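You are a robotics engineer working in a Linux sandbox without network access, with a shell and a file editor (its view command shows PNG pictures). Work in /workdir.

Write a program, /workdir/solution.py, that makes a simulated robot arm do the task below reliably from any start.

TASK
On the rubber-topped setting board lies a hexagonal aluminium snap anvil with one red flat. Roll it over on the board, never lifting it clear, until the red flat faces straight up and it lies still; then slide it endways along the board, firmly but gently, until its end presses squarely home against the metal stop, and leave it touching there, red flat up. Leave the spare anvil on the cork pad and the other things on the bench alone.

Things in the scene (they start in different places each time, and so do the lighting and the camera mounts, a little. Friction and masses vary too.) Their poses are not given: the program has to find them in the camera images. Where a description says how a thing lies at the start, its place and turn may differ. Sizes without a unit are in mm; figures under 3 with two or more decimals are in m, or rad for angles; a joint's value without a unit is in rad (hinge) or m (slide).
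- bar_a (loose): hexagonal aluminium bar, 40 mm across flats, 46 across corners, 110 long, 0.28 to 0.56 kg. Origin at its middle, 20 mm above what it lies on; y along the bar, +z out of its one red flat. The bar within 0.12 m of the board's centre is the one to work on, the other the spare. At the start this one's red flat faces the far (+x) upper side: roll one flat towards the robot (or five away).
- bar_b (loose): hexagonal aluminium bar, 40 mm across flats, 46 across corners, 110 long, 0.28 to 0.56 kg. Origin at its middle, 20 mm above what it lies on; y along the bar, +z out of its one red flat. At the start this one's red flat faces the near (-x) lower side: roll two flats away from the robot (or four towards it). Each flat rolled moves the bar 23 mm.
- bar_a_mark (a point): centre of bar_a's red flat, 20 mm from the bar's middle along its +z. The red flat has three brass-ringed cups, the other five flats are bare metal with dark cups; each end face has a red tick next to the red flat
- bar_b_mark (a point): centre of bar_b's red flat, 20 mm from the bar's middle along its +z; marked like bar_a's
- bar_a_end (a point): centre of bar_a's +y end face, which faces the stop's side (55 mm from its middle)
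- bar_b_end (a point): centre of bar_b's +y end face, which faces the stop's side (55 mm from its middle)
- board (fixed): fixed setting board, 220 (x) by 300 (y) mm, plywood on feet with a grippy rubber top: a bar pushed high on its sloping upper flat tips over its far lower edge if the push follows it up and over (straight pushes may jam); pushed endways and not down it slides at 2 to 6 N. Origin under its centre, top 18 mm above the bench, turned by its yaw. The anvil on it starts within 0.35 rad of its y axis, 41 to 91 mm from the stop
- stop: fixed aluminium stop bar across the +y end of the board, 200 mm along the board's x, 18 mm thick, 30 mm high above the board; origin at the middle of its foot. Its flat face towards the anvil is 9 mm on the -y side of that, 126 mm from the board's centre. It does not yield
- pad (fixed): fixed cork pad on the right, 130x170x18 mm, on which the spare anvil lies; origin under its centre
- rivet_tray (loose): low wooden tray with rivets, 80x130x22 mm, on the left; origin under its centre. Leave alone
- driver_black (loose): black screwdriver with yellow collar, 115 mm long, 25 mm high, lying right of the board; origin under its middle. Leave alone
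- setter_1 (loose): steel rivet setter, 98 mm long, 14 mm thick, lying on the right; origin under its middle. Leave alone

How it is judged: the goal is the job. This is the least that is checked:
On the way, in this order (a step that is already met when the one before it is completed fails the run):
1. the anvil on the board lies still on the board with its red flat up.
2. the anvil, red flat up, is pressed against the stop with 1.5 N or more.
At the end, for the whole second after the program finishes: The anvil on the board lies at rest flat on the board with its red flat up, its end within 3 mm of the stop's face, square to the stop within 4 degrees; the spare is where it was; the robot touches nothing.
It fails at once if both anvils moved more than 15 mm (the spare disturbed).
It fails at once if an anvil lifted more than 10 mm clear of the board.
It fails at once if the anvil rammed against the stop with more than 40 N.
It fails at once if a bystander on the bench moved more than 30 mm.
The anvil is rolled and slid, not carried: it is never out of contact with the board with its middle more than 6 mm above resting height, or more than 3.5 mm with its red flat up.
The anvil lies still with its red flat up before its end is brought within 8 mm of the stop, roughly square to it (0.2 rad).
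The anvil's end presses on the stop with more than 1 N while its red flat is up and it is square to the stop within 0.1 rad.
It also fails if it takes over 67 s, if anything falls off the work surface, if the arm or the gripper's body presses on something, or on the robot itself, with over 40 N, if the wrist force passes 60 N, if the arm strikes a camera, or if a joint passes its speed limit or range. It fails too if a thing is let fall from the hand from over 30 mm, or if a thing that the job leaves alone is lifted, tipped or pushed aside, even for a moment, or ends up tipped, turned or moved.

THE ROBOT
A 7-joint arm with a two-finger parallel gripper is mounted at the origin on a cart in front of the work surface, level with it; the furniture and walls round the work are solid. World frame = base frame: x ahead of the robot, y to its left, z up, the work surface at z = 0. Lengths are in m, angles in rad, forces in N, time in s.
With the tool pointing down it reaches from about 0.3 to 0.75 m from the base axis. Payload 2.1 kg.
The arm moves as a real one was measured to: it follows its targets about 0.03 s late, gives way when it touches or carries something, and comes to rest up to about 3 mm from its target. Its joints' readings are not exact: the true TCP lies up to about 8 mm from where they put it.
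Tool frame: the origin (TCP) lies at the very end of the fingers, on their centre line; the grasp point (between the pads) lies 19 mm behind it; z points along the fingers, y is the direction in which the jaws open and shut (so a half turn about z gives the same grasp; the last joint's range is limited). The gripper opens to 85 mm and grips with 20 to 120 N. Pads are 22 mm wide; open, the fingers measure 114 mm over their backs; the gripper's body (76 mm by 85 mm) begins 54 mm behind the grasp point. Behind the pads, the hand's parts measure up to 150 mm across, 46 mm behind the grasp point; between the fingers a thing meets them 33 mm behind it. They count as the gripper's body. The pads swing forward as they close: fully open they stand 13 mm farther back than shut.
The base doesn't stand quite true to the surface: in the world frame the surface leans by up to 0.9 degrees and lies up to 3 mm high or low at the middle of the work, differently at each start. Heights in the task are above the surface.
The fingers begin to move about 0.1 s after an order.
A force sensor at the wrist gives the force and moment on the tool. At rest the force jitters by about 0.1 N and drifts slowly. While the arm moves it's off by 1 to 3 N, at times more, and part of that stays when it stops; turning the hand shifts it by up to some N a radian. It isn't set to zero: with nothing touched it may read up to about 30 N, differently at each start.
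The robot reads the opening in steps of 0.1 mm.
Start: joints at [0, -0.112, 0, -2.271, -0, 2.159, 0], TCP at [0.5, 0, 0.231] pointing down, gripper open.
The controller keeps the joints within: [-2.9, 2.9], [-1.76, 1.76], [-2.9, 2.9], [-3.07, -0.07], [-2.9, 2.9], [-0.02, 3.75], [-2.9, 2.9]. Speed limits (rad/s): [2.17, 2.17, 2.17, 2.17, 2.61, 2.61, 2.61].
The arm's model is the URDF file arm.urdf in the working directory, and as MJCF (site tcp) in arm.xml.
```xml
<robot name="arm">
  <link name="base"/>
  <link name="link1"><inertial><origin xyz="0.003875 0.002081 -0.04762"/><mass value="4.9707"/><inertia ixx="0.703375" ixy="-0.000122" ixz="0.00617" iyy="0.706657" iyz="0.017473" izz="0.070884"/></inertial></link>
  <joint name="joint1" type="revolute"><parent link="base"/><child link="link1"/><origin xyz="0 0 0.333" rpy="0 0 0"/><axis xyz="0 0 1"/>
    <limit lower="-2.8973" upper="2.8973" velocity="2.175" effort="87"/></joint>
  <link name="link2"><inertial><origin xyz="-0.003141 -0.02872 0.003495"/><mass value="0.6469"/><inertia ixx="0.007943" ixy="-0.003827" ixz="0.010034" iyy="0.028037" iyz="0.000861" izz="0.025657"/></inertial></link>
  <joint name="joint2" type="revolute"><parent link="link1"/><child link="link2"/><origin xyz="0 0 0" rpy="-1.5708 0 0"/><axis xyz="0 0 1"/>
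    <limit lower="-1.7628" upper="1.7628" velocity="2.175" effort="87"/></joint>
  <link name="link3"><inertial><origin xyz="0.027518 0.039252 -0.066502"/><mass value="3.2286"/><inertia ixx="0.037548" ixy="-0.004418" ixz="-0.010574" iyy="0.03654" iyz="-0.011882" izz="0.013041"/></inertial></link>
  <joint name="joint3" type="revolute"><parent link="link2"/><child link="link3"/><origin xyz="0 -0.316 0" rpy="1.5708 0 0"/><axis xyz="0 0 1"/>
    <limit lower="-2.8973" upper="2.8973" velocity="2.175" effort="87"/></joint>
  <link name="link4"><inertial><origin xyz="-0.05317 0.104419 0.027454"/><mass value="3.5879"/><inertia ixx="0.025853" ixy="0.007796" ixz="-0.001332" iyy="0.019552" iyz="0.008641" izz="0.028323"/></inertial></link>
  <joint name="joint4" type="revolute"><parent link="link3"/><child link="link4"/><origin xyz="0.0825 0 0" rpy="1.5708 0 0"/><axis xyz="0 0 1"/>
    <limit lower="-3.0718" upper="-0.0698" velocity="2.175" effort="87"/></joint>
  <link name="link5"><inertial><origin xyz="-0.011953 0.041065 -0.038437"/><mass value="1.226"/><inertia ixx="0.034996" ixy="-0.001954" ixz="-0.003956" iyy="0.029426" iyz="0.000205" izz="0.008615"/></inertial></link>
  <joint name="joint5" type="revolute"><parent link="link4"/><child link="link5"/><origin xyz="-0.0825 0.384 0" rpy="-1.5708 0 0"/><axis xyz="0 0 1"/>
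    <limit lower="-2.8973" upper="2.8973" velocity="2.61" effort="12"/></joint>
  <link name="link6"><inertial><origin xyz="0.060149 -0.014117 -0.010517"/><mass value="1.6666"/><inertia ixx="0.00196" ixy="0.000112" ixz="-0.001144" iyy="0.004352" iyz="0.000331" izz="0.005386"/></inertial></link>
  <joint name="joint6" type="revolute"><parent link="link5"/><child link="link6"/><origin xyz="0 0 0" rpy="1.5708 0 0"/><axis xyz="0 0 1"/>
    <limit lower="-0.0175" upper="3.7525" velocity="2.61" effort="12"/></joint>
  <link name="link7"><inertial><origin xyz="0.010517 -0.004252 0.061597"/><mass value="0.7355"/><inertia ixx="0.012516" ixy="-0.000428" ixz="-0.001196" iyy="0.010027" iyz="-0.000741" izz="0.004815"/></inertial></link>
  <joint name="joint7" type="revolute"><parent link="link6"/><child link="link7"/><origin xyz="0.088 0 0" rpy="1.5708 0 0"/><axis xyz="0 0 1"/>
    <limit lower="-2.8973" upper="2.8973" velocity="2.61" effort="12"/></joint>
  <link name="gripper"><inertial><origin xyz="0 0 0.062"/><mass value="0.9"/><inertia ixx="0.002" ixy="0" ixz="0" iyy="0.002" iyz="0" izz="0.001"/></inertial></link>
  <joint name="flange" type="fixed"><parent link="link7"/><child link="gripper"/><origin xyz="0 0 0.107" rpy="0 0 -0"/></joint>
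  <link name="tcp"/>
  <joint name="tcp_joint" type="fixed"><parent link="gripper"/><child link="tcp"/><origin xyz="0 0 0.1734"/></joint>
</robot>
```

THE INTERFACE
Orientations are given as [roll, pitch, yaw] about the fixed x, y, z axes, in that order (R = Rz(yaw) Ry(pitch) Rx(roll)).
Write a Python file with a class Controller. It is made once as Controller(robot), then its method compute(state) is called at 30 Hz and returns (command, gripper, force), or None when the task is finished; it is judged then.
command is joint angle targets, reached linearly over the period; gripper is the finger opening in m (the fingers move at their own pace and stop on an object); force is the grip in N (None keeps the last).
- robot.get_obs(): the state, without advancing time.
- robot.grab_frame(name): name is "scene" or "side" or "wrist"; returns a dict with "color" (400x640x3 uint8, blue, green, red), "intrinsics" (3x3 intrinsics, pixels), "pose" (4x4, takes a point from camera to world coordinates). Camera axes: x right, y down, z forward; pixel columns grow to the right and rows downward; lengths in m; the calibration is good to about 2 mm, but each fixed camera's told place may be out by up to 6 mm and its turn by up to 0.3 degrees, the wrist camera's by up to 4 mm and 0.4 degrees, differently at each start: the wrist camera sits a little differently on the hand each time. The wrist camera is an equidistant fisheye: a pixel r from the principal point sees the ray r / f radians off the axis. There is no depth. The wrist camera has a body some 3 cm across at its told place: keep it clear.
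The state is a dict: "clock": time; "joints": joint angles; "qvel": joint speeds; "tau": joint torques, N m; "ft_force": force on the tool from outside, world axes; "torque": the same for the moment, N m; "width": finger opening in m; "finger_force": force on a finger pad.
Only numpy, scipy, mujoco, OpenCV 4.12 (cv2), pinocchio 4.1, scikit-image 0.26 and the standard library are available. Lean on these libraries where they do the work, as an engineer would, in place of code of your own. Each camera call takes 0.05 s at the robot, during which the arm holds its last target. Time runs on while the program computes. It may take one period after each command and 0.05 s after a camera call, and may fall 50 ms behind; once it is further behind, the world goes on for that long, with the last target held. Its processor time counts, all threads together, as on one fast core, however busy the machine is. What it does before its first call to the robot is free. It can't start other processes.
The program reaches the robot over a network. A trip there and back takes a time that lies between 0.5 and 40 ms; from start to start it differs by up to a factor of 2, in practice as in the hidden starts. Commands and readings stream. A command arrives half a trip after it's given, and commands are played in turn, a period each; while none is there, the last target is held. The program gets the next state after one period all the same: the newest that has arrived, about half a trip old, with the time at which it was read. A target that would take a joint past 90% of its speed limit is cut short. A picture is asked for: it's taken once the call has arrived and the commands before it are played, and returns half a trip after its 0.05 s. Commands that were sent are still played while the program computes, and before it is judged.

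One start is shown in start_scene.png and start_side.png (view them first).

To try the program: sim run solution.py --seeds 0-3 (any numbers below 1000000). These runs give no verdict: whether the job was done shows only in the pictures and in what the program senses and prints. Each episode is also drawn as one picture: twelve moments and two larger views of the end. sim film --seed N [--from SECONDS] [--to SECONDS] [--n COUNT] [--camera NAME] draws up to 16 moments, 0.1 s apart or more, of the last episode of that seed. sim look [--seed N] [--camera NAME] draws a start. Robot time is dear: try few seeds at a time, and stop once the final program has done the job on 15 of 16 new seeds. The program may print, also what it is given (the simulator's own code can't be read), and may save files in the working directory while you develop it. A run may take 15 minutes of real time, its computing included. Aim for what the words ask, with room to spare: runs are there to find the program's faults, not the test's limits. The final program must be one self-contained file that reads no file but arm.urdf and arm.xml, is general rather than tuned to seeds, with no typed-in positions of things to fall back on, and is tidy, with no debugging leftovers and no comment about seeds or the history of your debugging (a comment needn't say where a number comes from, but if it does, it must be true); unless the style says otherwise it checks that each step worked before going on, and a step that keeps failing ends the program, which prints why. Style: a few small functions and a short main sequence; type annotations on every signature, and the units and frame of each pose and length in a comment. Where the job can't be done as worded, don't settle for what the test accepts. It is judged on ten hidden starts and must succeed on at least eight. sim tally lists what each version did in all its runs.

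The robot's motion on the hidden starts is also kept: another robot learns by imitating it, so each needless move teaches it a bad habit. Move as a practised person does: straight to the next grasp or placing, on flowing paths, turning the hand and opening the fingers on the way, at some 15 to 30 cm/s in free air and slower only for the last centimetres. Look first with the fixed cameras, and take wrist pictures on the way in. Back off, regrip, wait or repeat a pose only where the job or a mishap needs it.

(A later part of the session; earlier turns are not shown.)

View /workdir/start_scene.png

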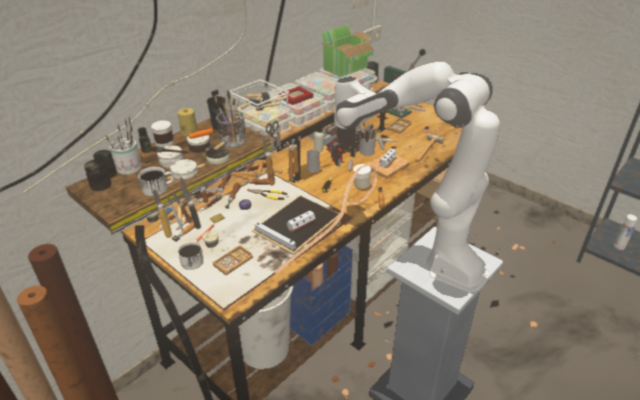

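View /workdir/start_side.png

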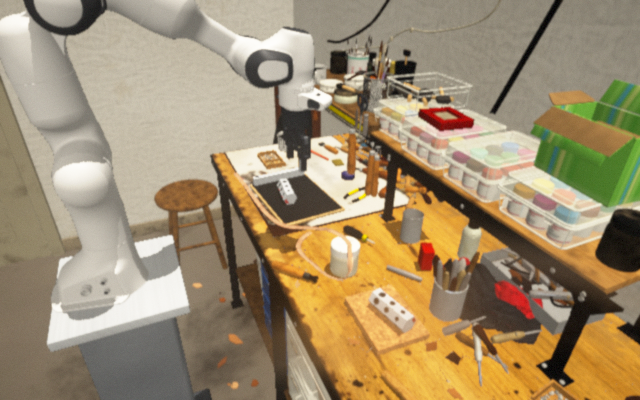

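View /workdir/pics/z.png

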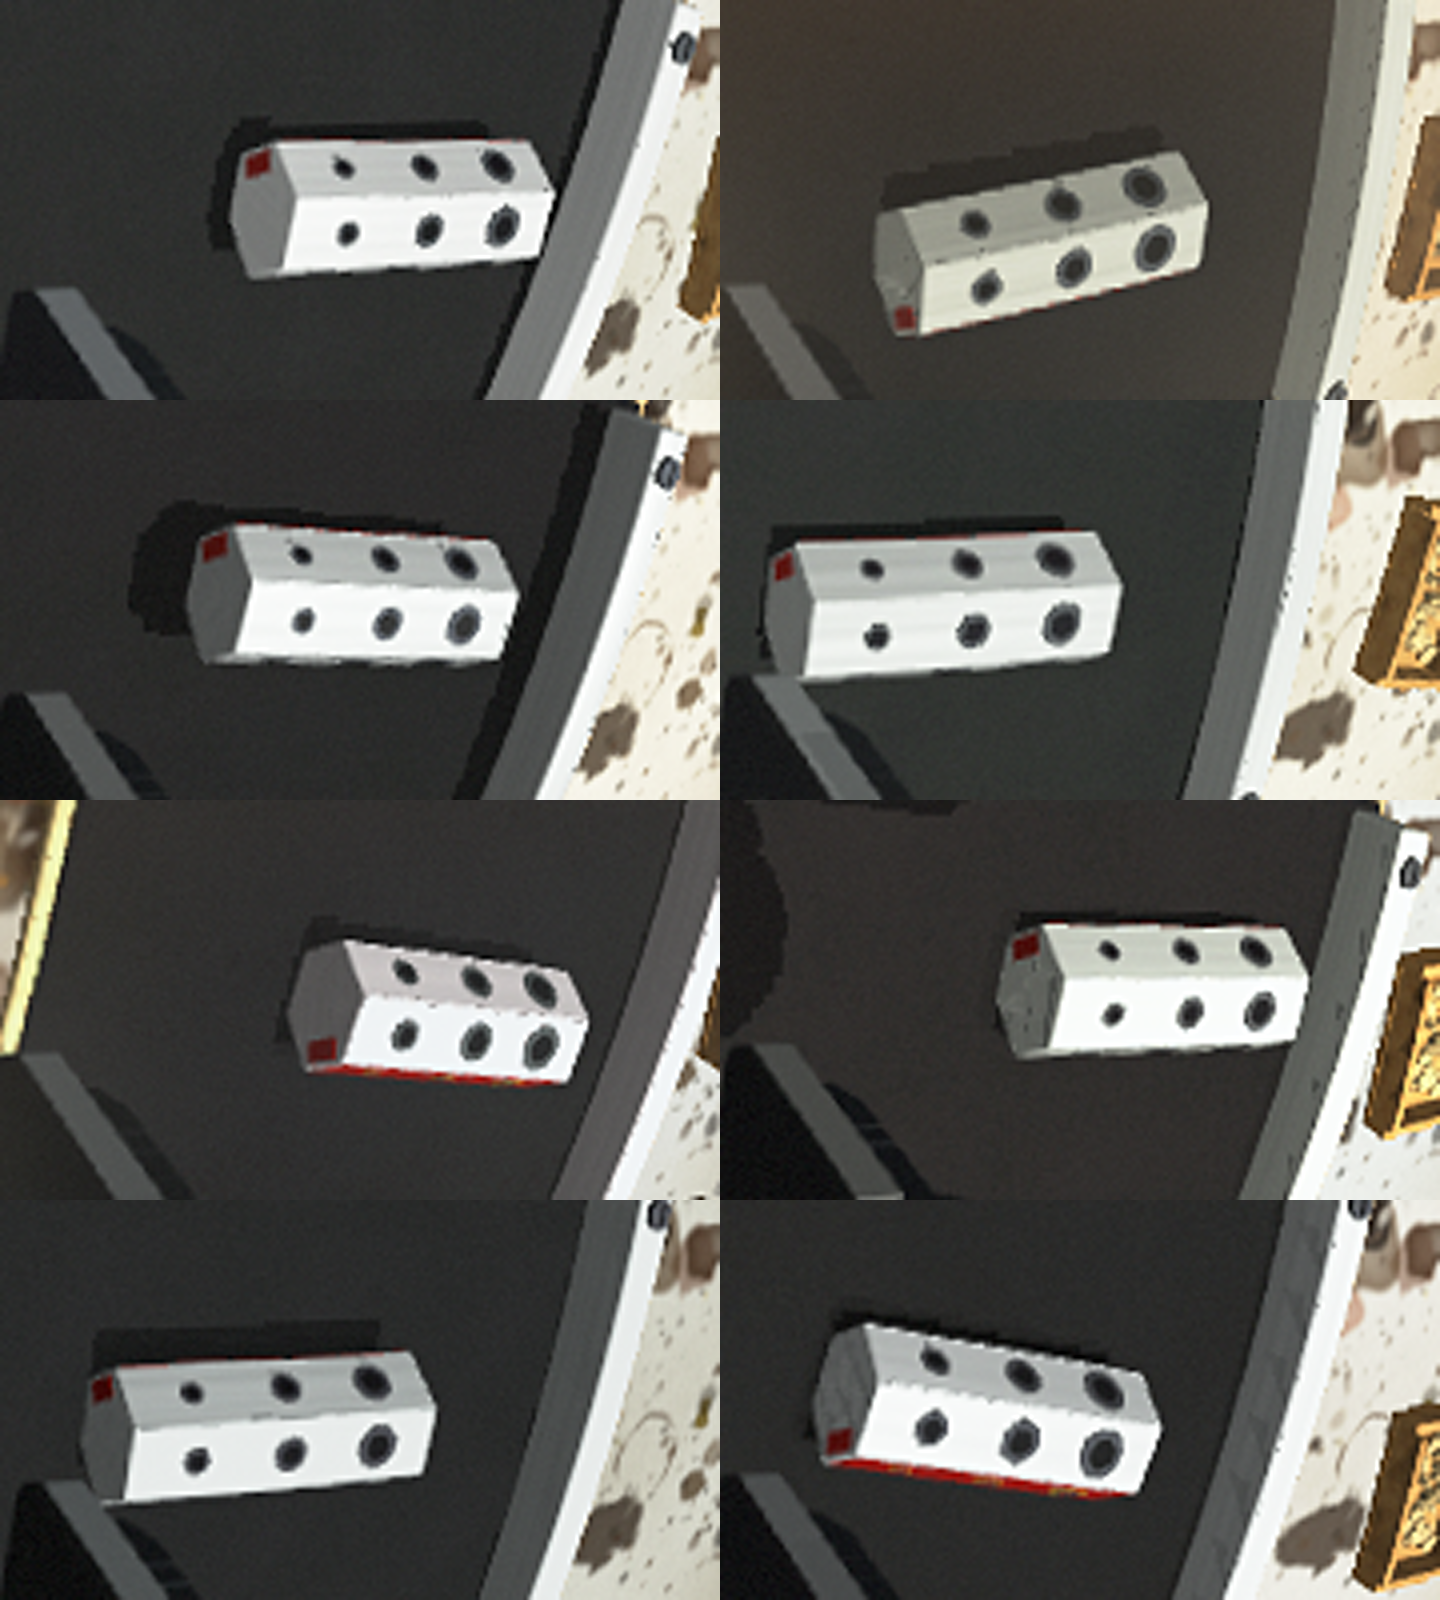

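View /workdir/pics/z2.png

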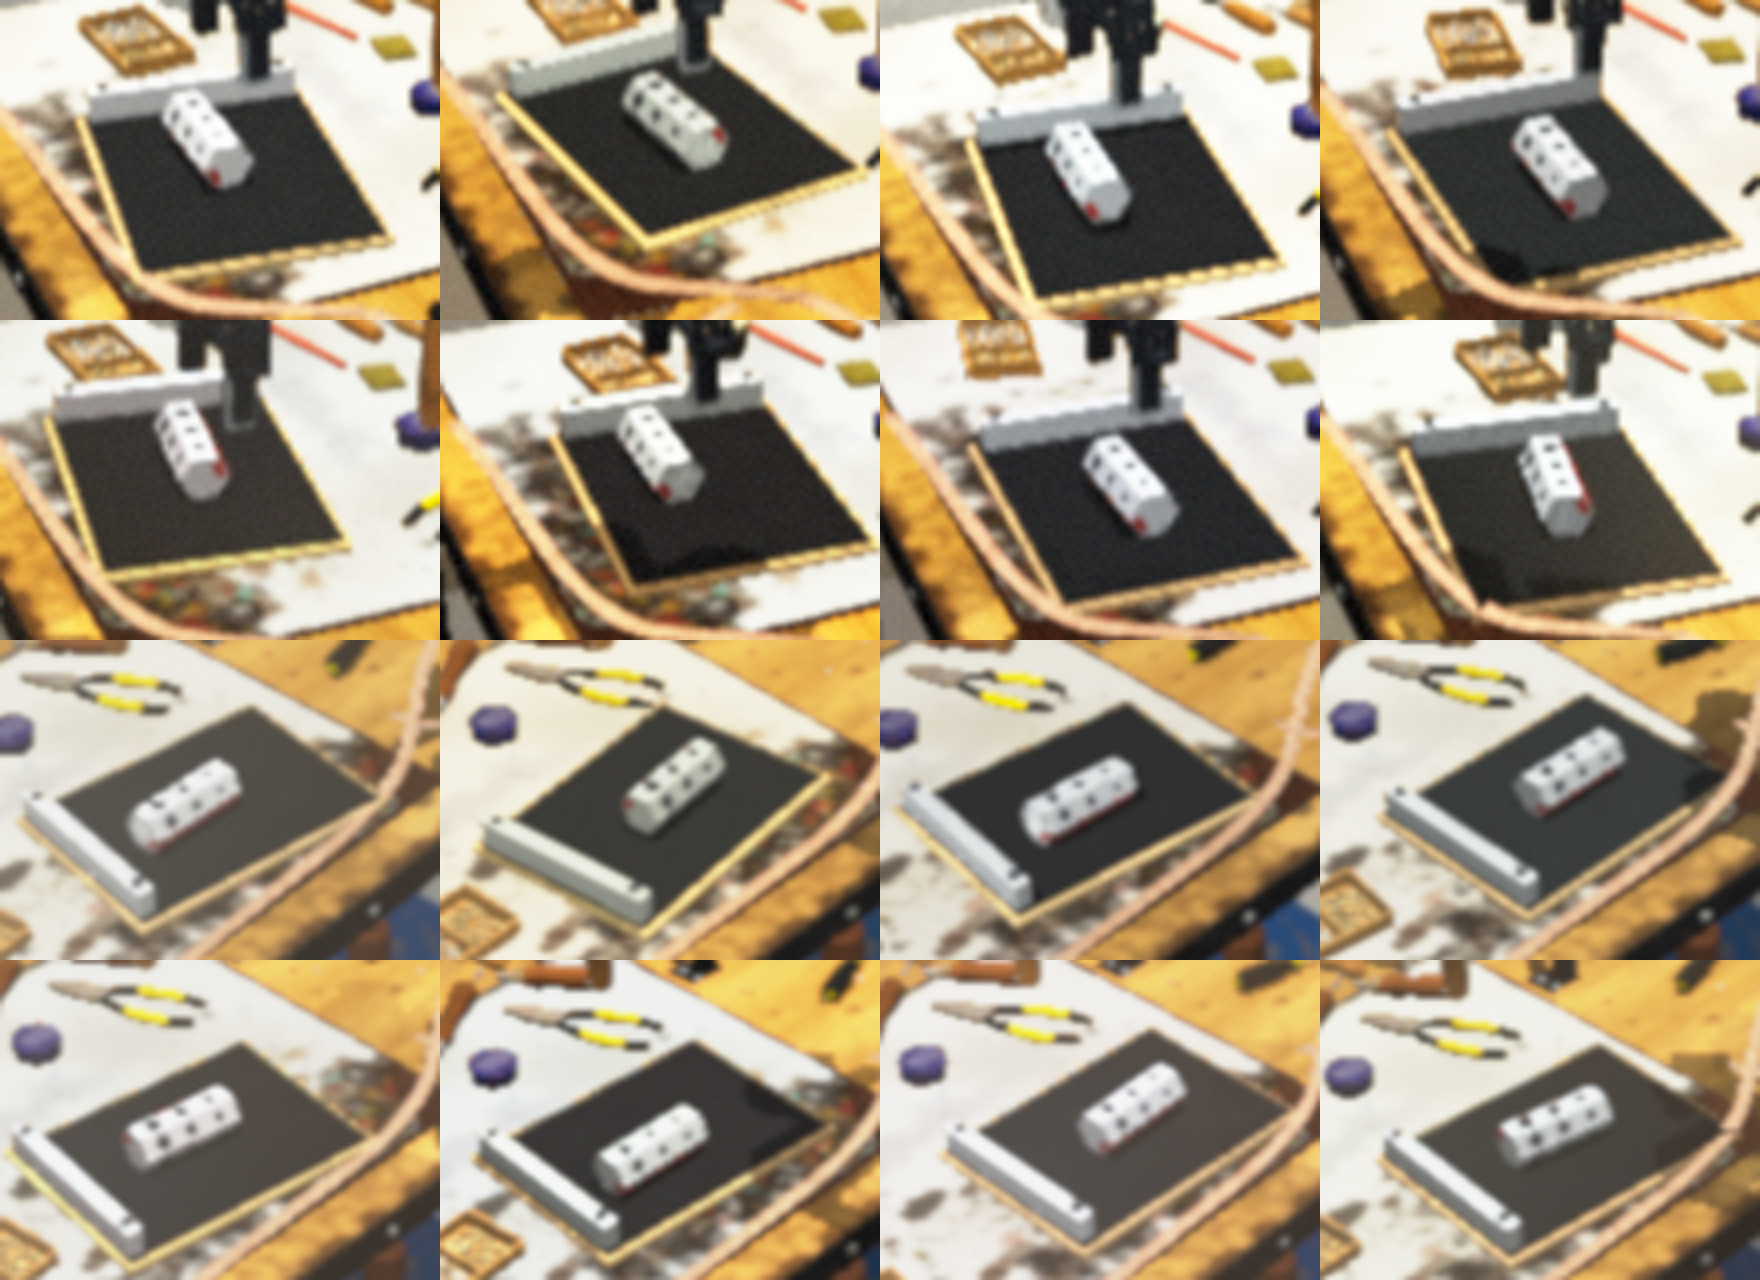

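```bash
cd /workdir; cat > p0.py <<'E'
import pickle,numpy as np,cv2,time
from scipy.spatial.transform import Rotation as Rot
np.set_printoptions(precision=4,suppress=True,linewidth=160)
def project(fr,P,fish):
    T=fr['pose'];K=fr['intrinsics']
    c=(P-T[:3,3])@T[:3,:3]
    if fish:
        r=np.hypot(c[...,0],c[...,1])+1e-12
        s=np.arctan2(r,c[...,2])/r
    else: s=1/c[...,2]
    return c[...,:2]*s[...,None]*np.diag(K)[:2]+K[:2,2]
def top(fr,fish,z,x0,x1,y0,y1,st):
    X,Y=np.meshgrid(np.arange(x0,x1,st),np.arange(y0,y1,st),indexing='ij')
    uv=project(fr,np.dstack([X,Y,X*0+z]),fish).astype(np.float32)
    return cv2.remap(fr['color'],uv,None,cv2.INTER_LINEAR)
if __name__=='__main__':
    D=[pickle.load(open(f'data/start_{k}.pkl','rb')) for k in range(8)]
    rows=[np.hstack([top(d[n],n=='wrist',.018,.25,.8,-.6,.6,.0025) for n in ('scene','side','wrist')]) for d in D[:6]]
    cv2.imwrite('pics/z.png',np.vstack(rows))
    import mujoco
    m=mujoco.MjModel.from_xml_path('arm.xml');md=mujoco.MjData(m)
    ims=[]
    for d in D:
        md.qpos[:]=d['st']['joints'];mujoco.mj_kinematics(m,md)
        T=np.eye(4);T[:3,:3]=md.site_xmat[0].reshape(3,3);T[:3,3]=md.site_xpos[0]
        print(d['st']['joints'],(np.linalg.inv(T)@d['wrist']['pose'])[:3,3])
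        im=cv2.resize((255*(d['wrist']['color']/255.)**.6).astype(np.uint8),None,fx=4,fy=4,interpolation=cv2.INTER_CUBIC)
        for s in(-1,1):
            P=np.array([[-.011,s*.0427,-.013],[.011,s*.0427,-.013],[.011,s*.0427,-.0505],[-.011,s*.0427,-.0505]])@T[:3,:3].T+T[:3,3]
            uv=project(d['wrist'],P,True)
            cv2.polylines(im,[np.int32((uv+.5)*4)],True,(0,255,0),1)
        ims.append(np.hstack([im[245*4:340*4,170*4:270*4],im[245*4:340*4,400*4:500*4]]))
    cv2.imwrite('pics/z2.png',np.vstack([np.hstack(ims[i:i+2]) for i in range(0,8,2)]))
E
python p0.py
```

View /workdir/pics/z.png

View /workdir/pics/z2.png

```text
[-0.     -0.1124  0.     -2.2728 -0.      2.1587  0.    ] [-0.0765  0.0066 -0.1425]
[ 0.     -0.1124  0.     -2.2728 -0.      2.1587 -0.    ] [-0.0765  0.0066 -0.1425]
[ 0.     -0.1124  0.     -2.2728 -0.      2.1587  0.    ] [-0.0765  0.0066 -0.1425]
[ 0.     -0.1124 -0.     -2.2728 -0.      2.1587  0.    ] [-0.0765  0.0066 -0.1425]
[ 0.     -0.1124  0.     -2.2728 -0.      2.1587 -0.    ] [-0.0765  0.0066 -0.1425]
[ 0.     -0.1124  0.     -2.2728 -0.      2.1587 -0.    ] [-0.0765  0.0066 -0.1425]
[-0.     -0.1124  0.     -2.2728 -0.      2.1587 -0.    ] [-0.0765  0.0066 -0.1425]
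[-0.     -0.1124  0.     -2.2728 -0.      2.1587 -0.    ] [-0.0765  0.0066 -0.1425]
```

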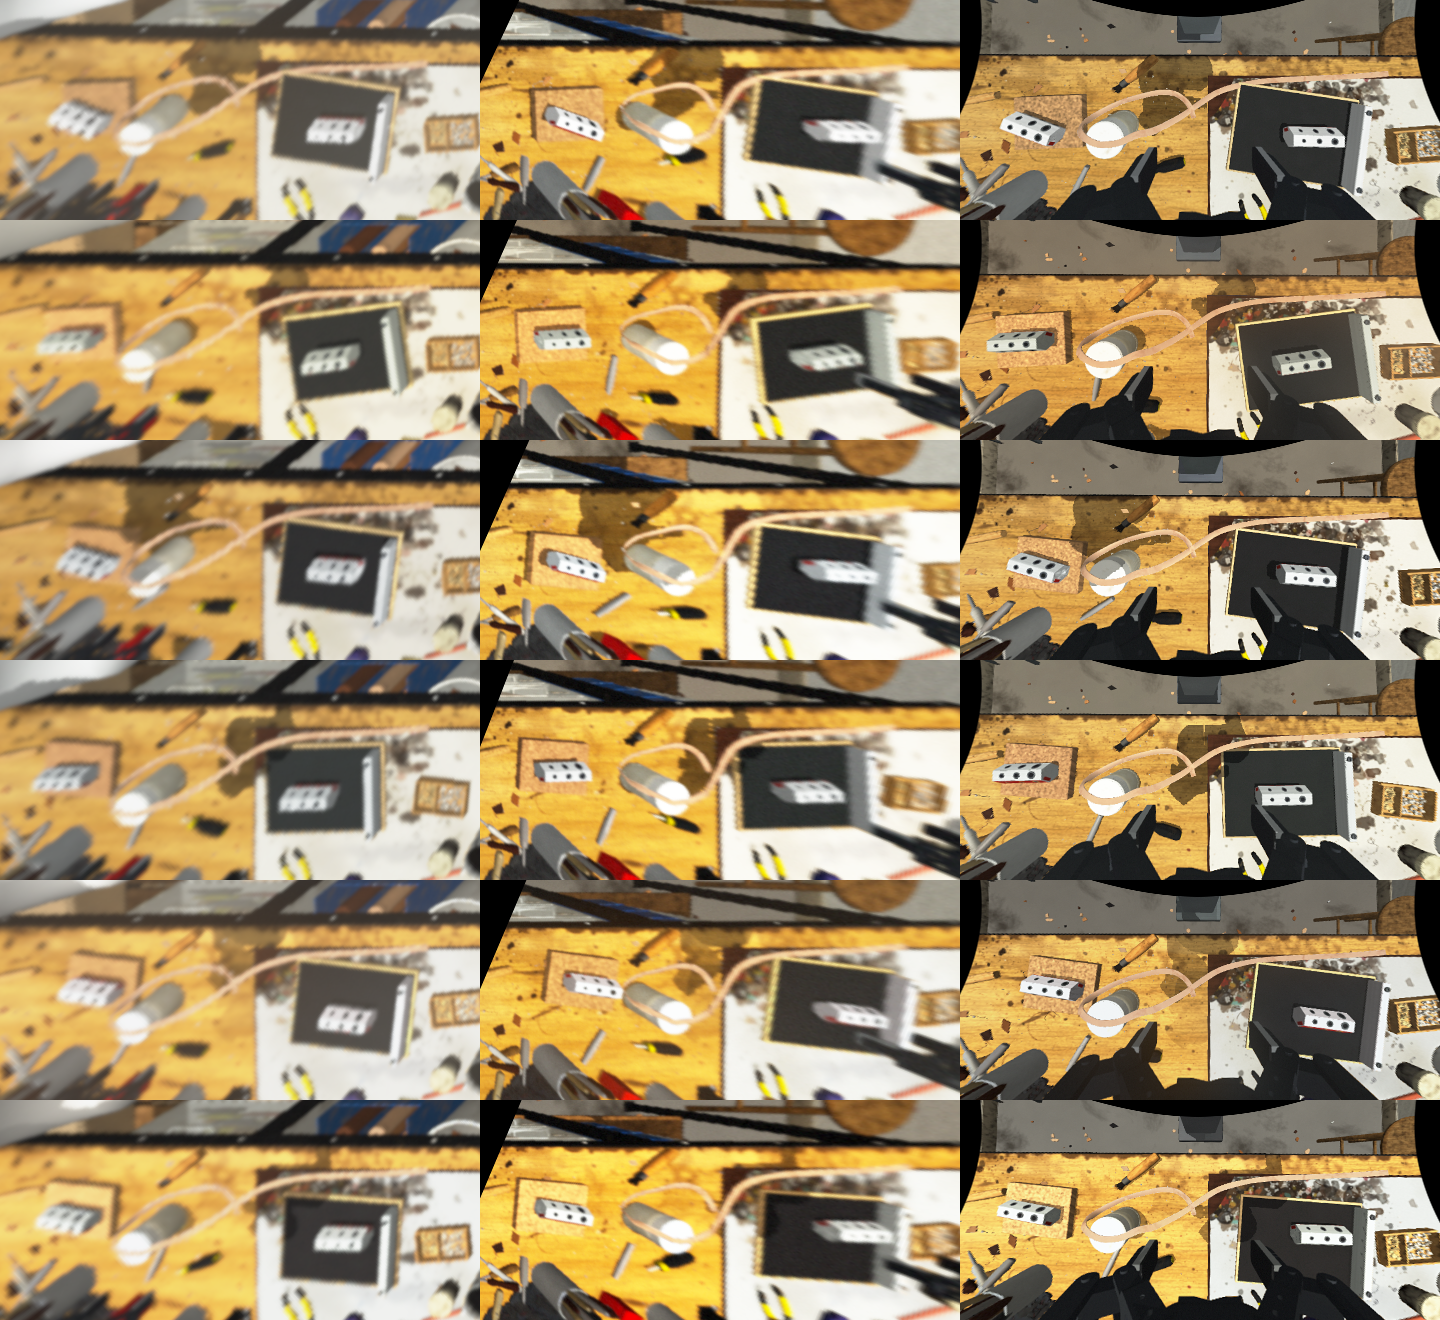

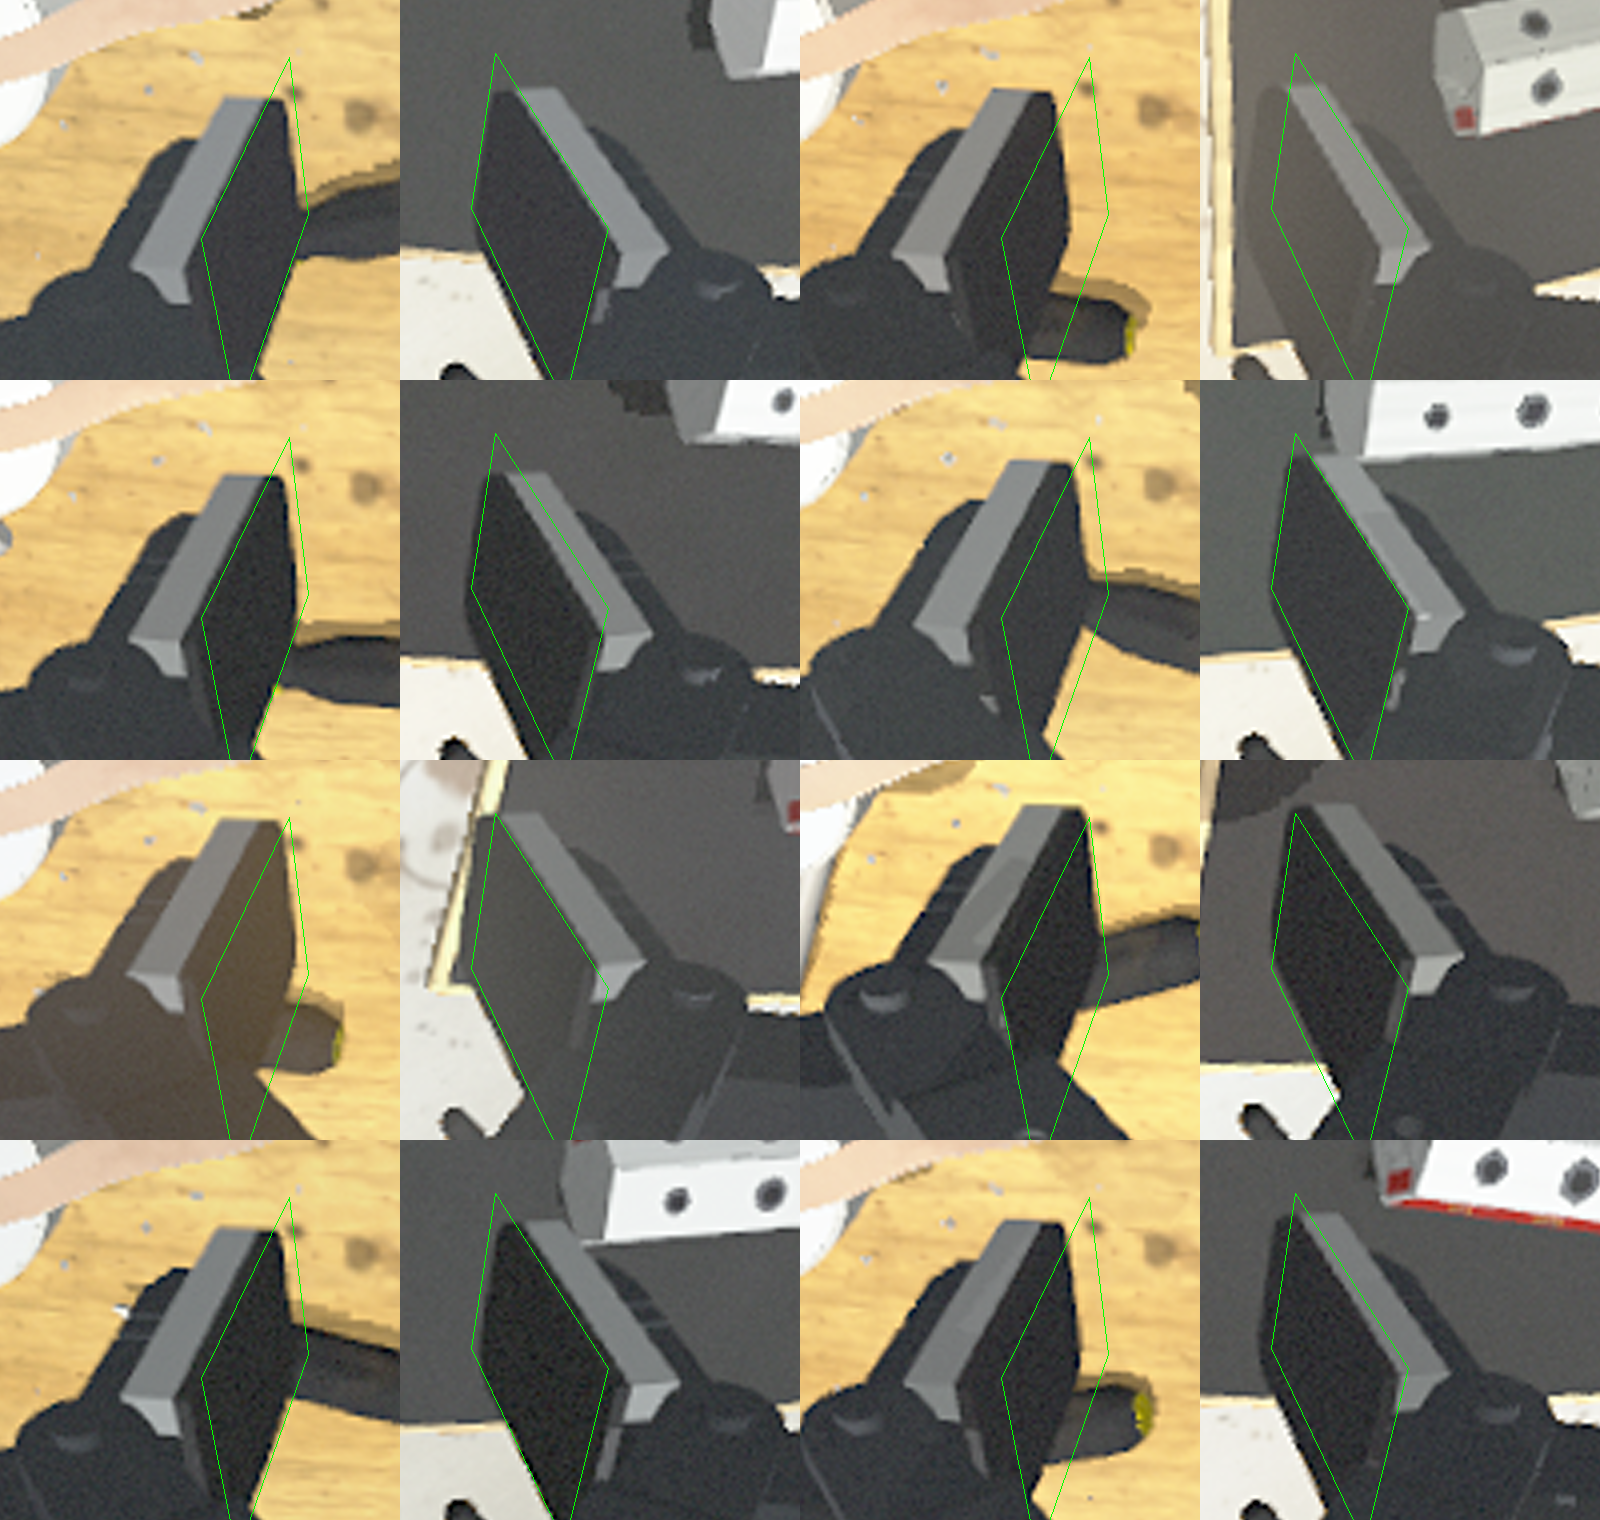

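```bash
cd /workdir; cat > lib0.py <<'E'
import pickle,glob,time
import numpy as np,cv2,mujoco
from scipy.spatial.transform import Rotation as Rot
np.set_printoptions(precision=4,suppress=True,linewidth=160)
def project(fr,P):
    T=fr['pose'];K=fr['intrinsics']
    c=(P-T[:3,3])@T[:3,:3]
    if fr['fish']:
        r=np.hypot(c[...,0],c[...,1])+1e-12
        s=np.arctan2(r,c[...,2])/r
    else: s=1/c[...,2]
    return c[...,:2]*s[...,None]*np.diag(K)[:2]+K[:2,2]
def place(p,P): return P@Rot.from_euler('z',p[3]).as_matrix().T+p[:3]
def plan(fr,centre,half,st):
    X,Y=np.meshgrid(np.arange(-half[0],half[0]+1e-9,st),np.arange(-half[1],half[1]+1e-9,st),indexing='ij')
    P=place(centre,np.dstack([X,Y,X*0]))
    return cv2.remap(cv2.cvtColor(fr['color'],cv2.COLOR_BGR2GRAY),project(fr,P).astype(np.float32),None,cv2.INTER_LINEAR),P
def find_rect(frs,centre,half,size,rim,sign,st,turns):
    views=[plan(f,centre,half,st) for f in frs]
    im=np.log(np.min([v[0] for v in views],0)+20.).astype(np.float32) if sign>0 else np.log(np.mean([v[0] for v in views],0)+20.).astype(np.float32)
    P=views[0][1]
    n=int(np.hypot(*size)/2/st+rim/st)+1
    X,Y=np.mgrid[-n:n+1,-n:n+1]*st
    best=(-1e9,)
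    for t in turns:
        d=np.maximum(abs(X*np.cos(t)+Y*np.sin(t))-size[0]/2,abs(-X*np.sin(t)+Y*np.cos(t))-size[1]/2)
        i=(d<0)&(d>-3*rim);o=(d>=0)&(d<rim)
        k=sign*(i/i.sum()-o/o.sum())
        _,s,_,(c,r)=cv2.minMaxLoc(cv2.filter2D(im,-1,k.astype(np.float32)))
        if s>best[0]: best=(s,np.r_[P[r,c],centre[3]+t])
    return best
def coarse(frs):
    s,b=find_rect(frs,np.array([.52,0,.018,0]),(.24,.6),(.214,.27),.012,-1,.005,np.arange(-.6,.61,.05))
    s2,a=find_rect(frs,b+[0,0,.02,0],(.1,.12),(.046,.11),.01,1,.003,np.arange(-.5,.51,.04))
    return s,b,s2,a
class Kin:
    def __init__(s):
        s.m=mujoco.MjModel.from_xml_path('arm.xml');s.d=mujoco.MjData(s.m)
    def fk(s,q):
        s.d.qpos[:]=q;mujoco.mj_kinematics(s.m,s.d);mujoco.mj_comPos(s.m,s.d)
        T=np.eye(4);T[:3,:3]=s.d.site_xmat[0].reshape(3,3);T[:3,3]=s.d.site_xpos[0];return T
    def ik(s,p,q):
        R=Rot.from_euler('xyz',[np.pi,0,p[3]]).as_matrix();J=np.zeros((6,7))
        for _ in range(3):
            T=s.fk(q);mujoco.mj_jacSite(s.m,s.d,J[:3],J[3:],0)
            e=np.r_[p[:3]-T[:3,3],Rot.from_matrix(R@T[:3,:3].T).as_rotvec()]
            q=q+np.linalg.lstsq(J,e,rcond=None)[0]
        return q
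E
cat > t0.py <<'E'
from lib0 import *
D=[pickle.load(open(f'data/start_{k}.pkl','rb')) for k in range(8)]
ims=[]
for d in D:
    for n in('scene','side','wrist'): d[n]['fish']=n=='wrist'
    t=time.process_time();s,b,s2,a=coarse([d['scene'],d['side']]);print(round(s,2),b,round(s2,2),a,time.process_time()-t)
    im=d['wrist']['color'].copy()
    for p,h in((b,(.107,.135)),(a,(.023,.055))):
        cv2.polylines(im,[np.int32(project(d['wrist'],place(p,np.array([[1,1,0],[1,-1,0],[-1,-1,0],[-1,1,0]])*[*h,0])))],True,(0,255,0))
    ims.append(im[120:360,340:])
cv2.imwrite('pics/z.png',np.vstack([np.hstack(ims[i:i+4]) for i in range(0,8,4)]))
E
python t0.py
```

View /workdir/pics/z.png

```text
0.56 [ 0.565  0.22   0.018 -0.15 ] 0.67 [ 0.5612  0.2418  0.038  -0.09  ] 0.42070936000000003
0.7 [0.59  0.24  0.018 0.15 ] 0.85 [0.6802 0.2991 0.038  0.13  ] 0.39080198600000005
0.69 [ 0.58   0.225  0.018 -0.15 ] 0.76 [ 0.563   0.2397  0.038  -0.09  ] 0.46444034600000017
0.7 [0.57  0.185 0.018 0.   ] 0.67 [0.569 0.2   0.038 0.06 ] 0.5126705149999999
0.63 [ 0.57   0.265  0.018 -0.15 ] 0.66 [ 0.5735  0.2948  0.038  -0.17  ] 0.5192318579999999
0.66 [ 0.6    0.225  0.018 -0.1  ] 0.88 [ 0.7095  0.3346  0.038  -0.12  ] 0.4264346760000004
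0.58 [ 0.585  0.215  0.018 -0.05 ] 0.72 [ 0.58    0.1942  0.038  -0.11  ] 0.399769134
0.57 [ 0.56   0.185  0.018 -0.1  ] 0.62 [ 0.5608  0.203   0.038  -0.16  ] 0.3958480160000004
```

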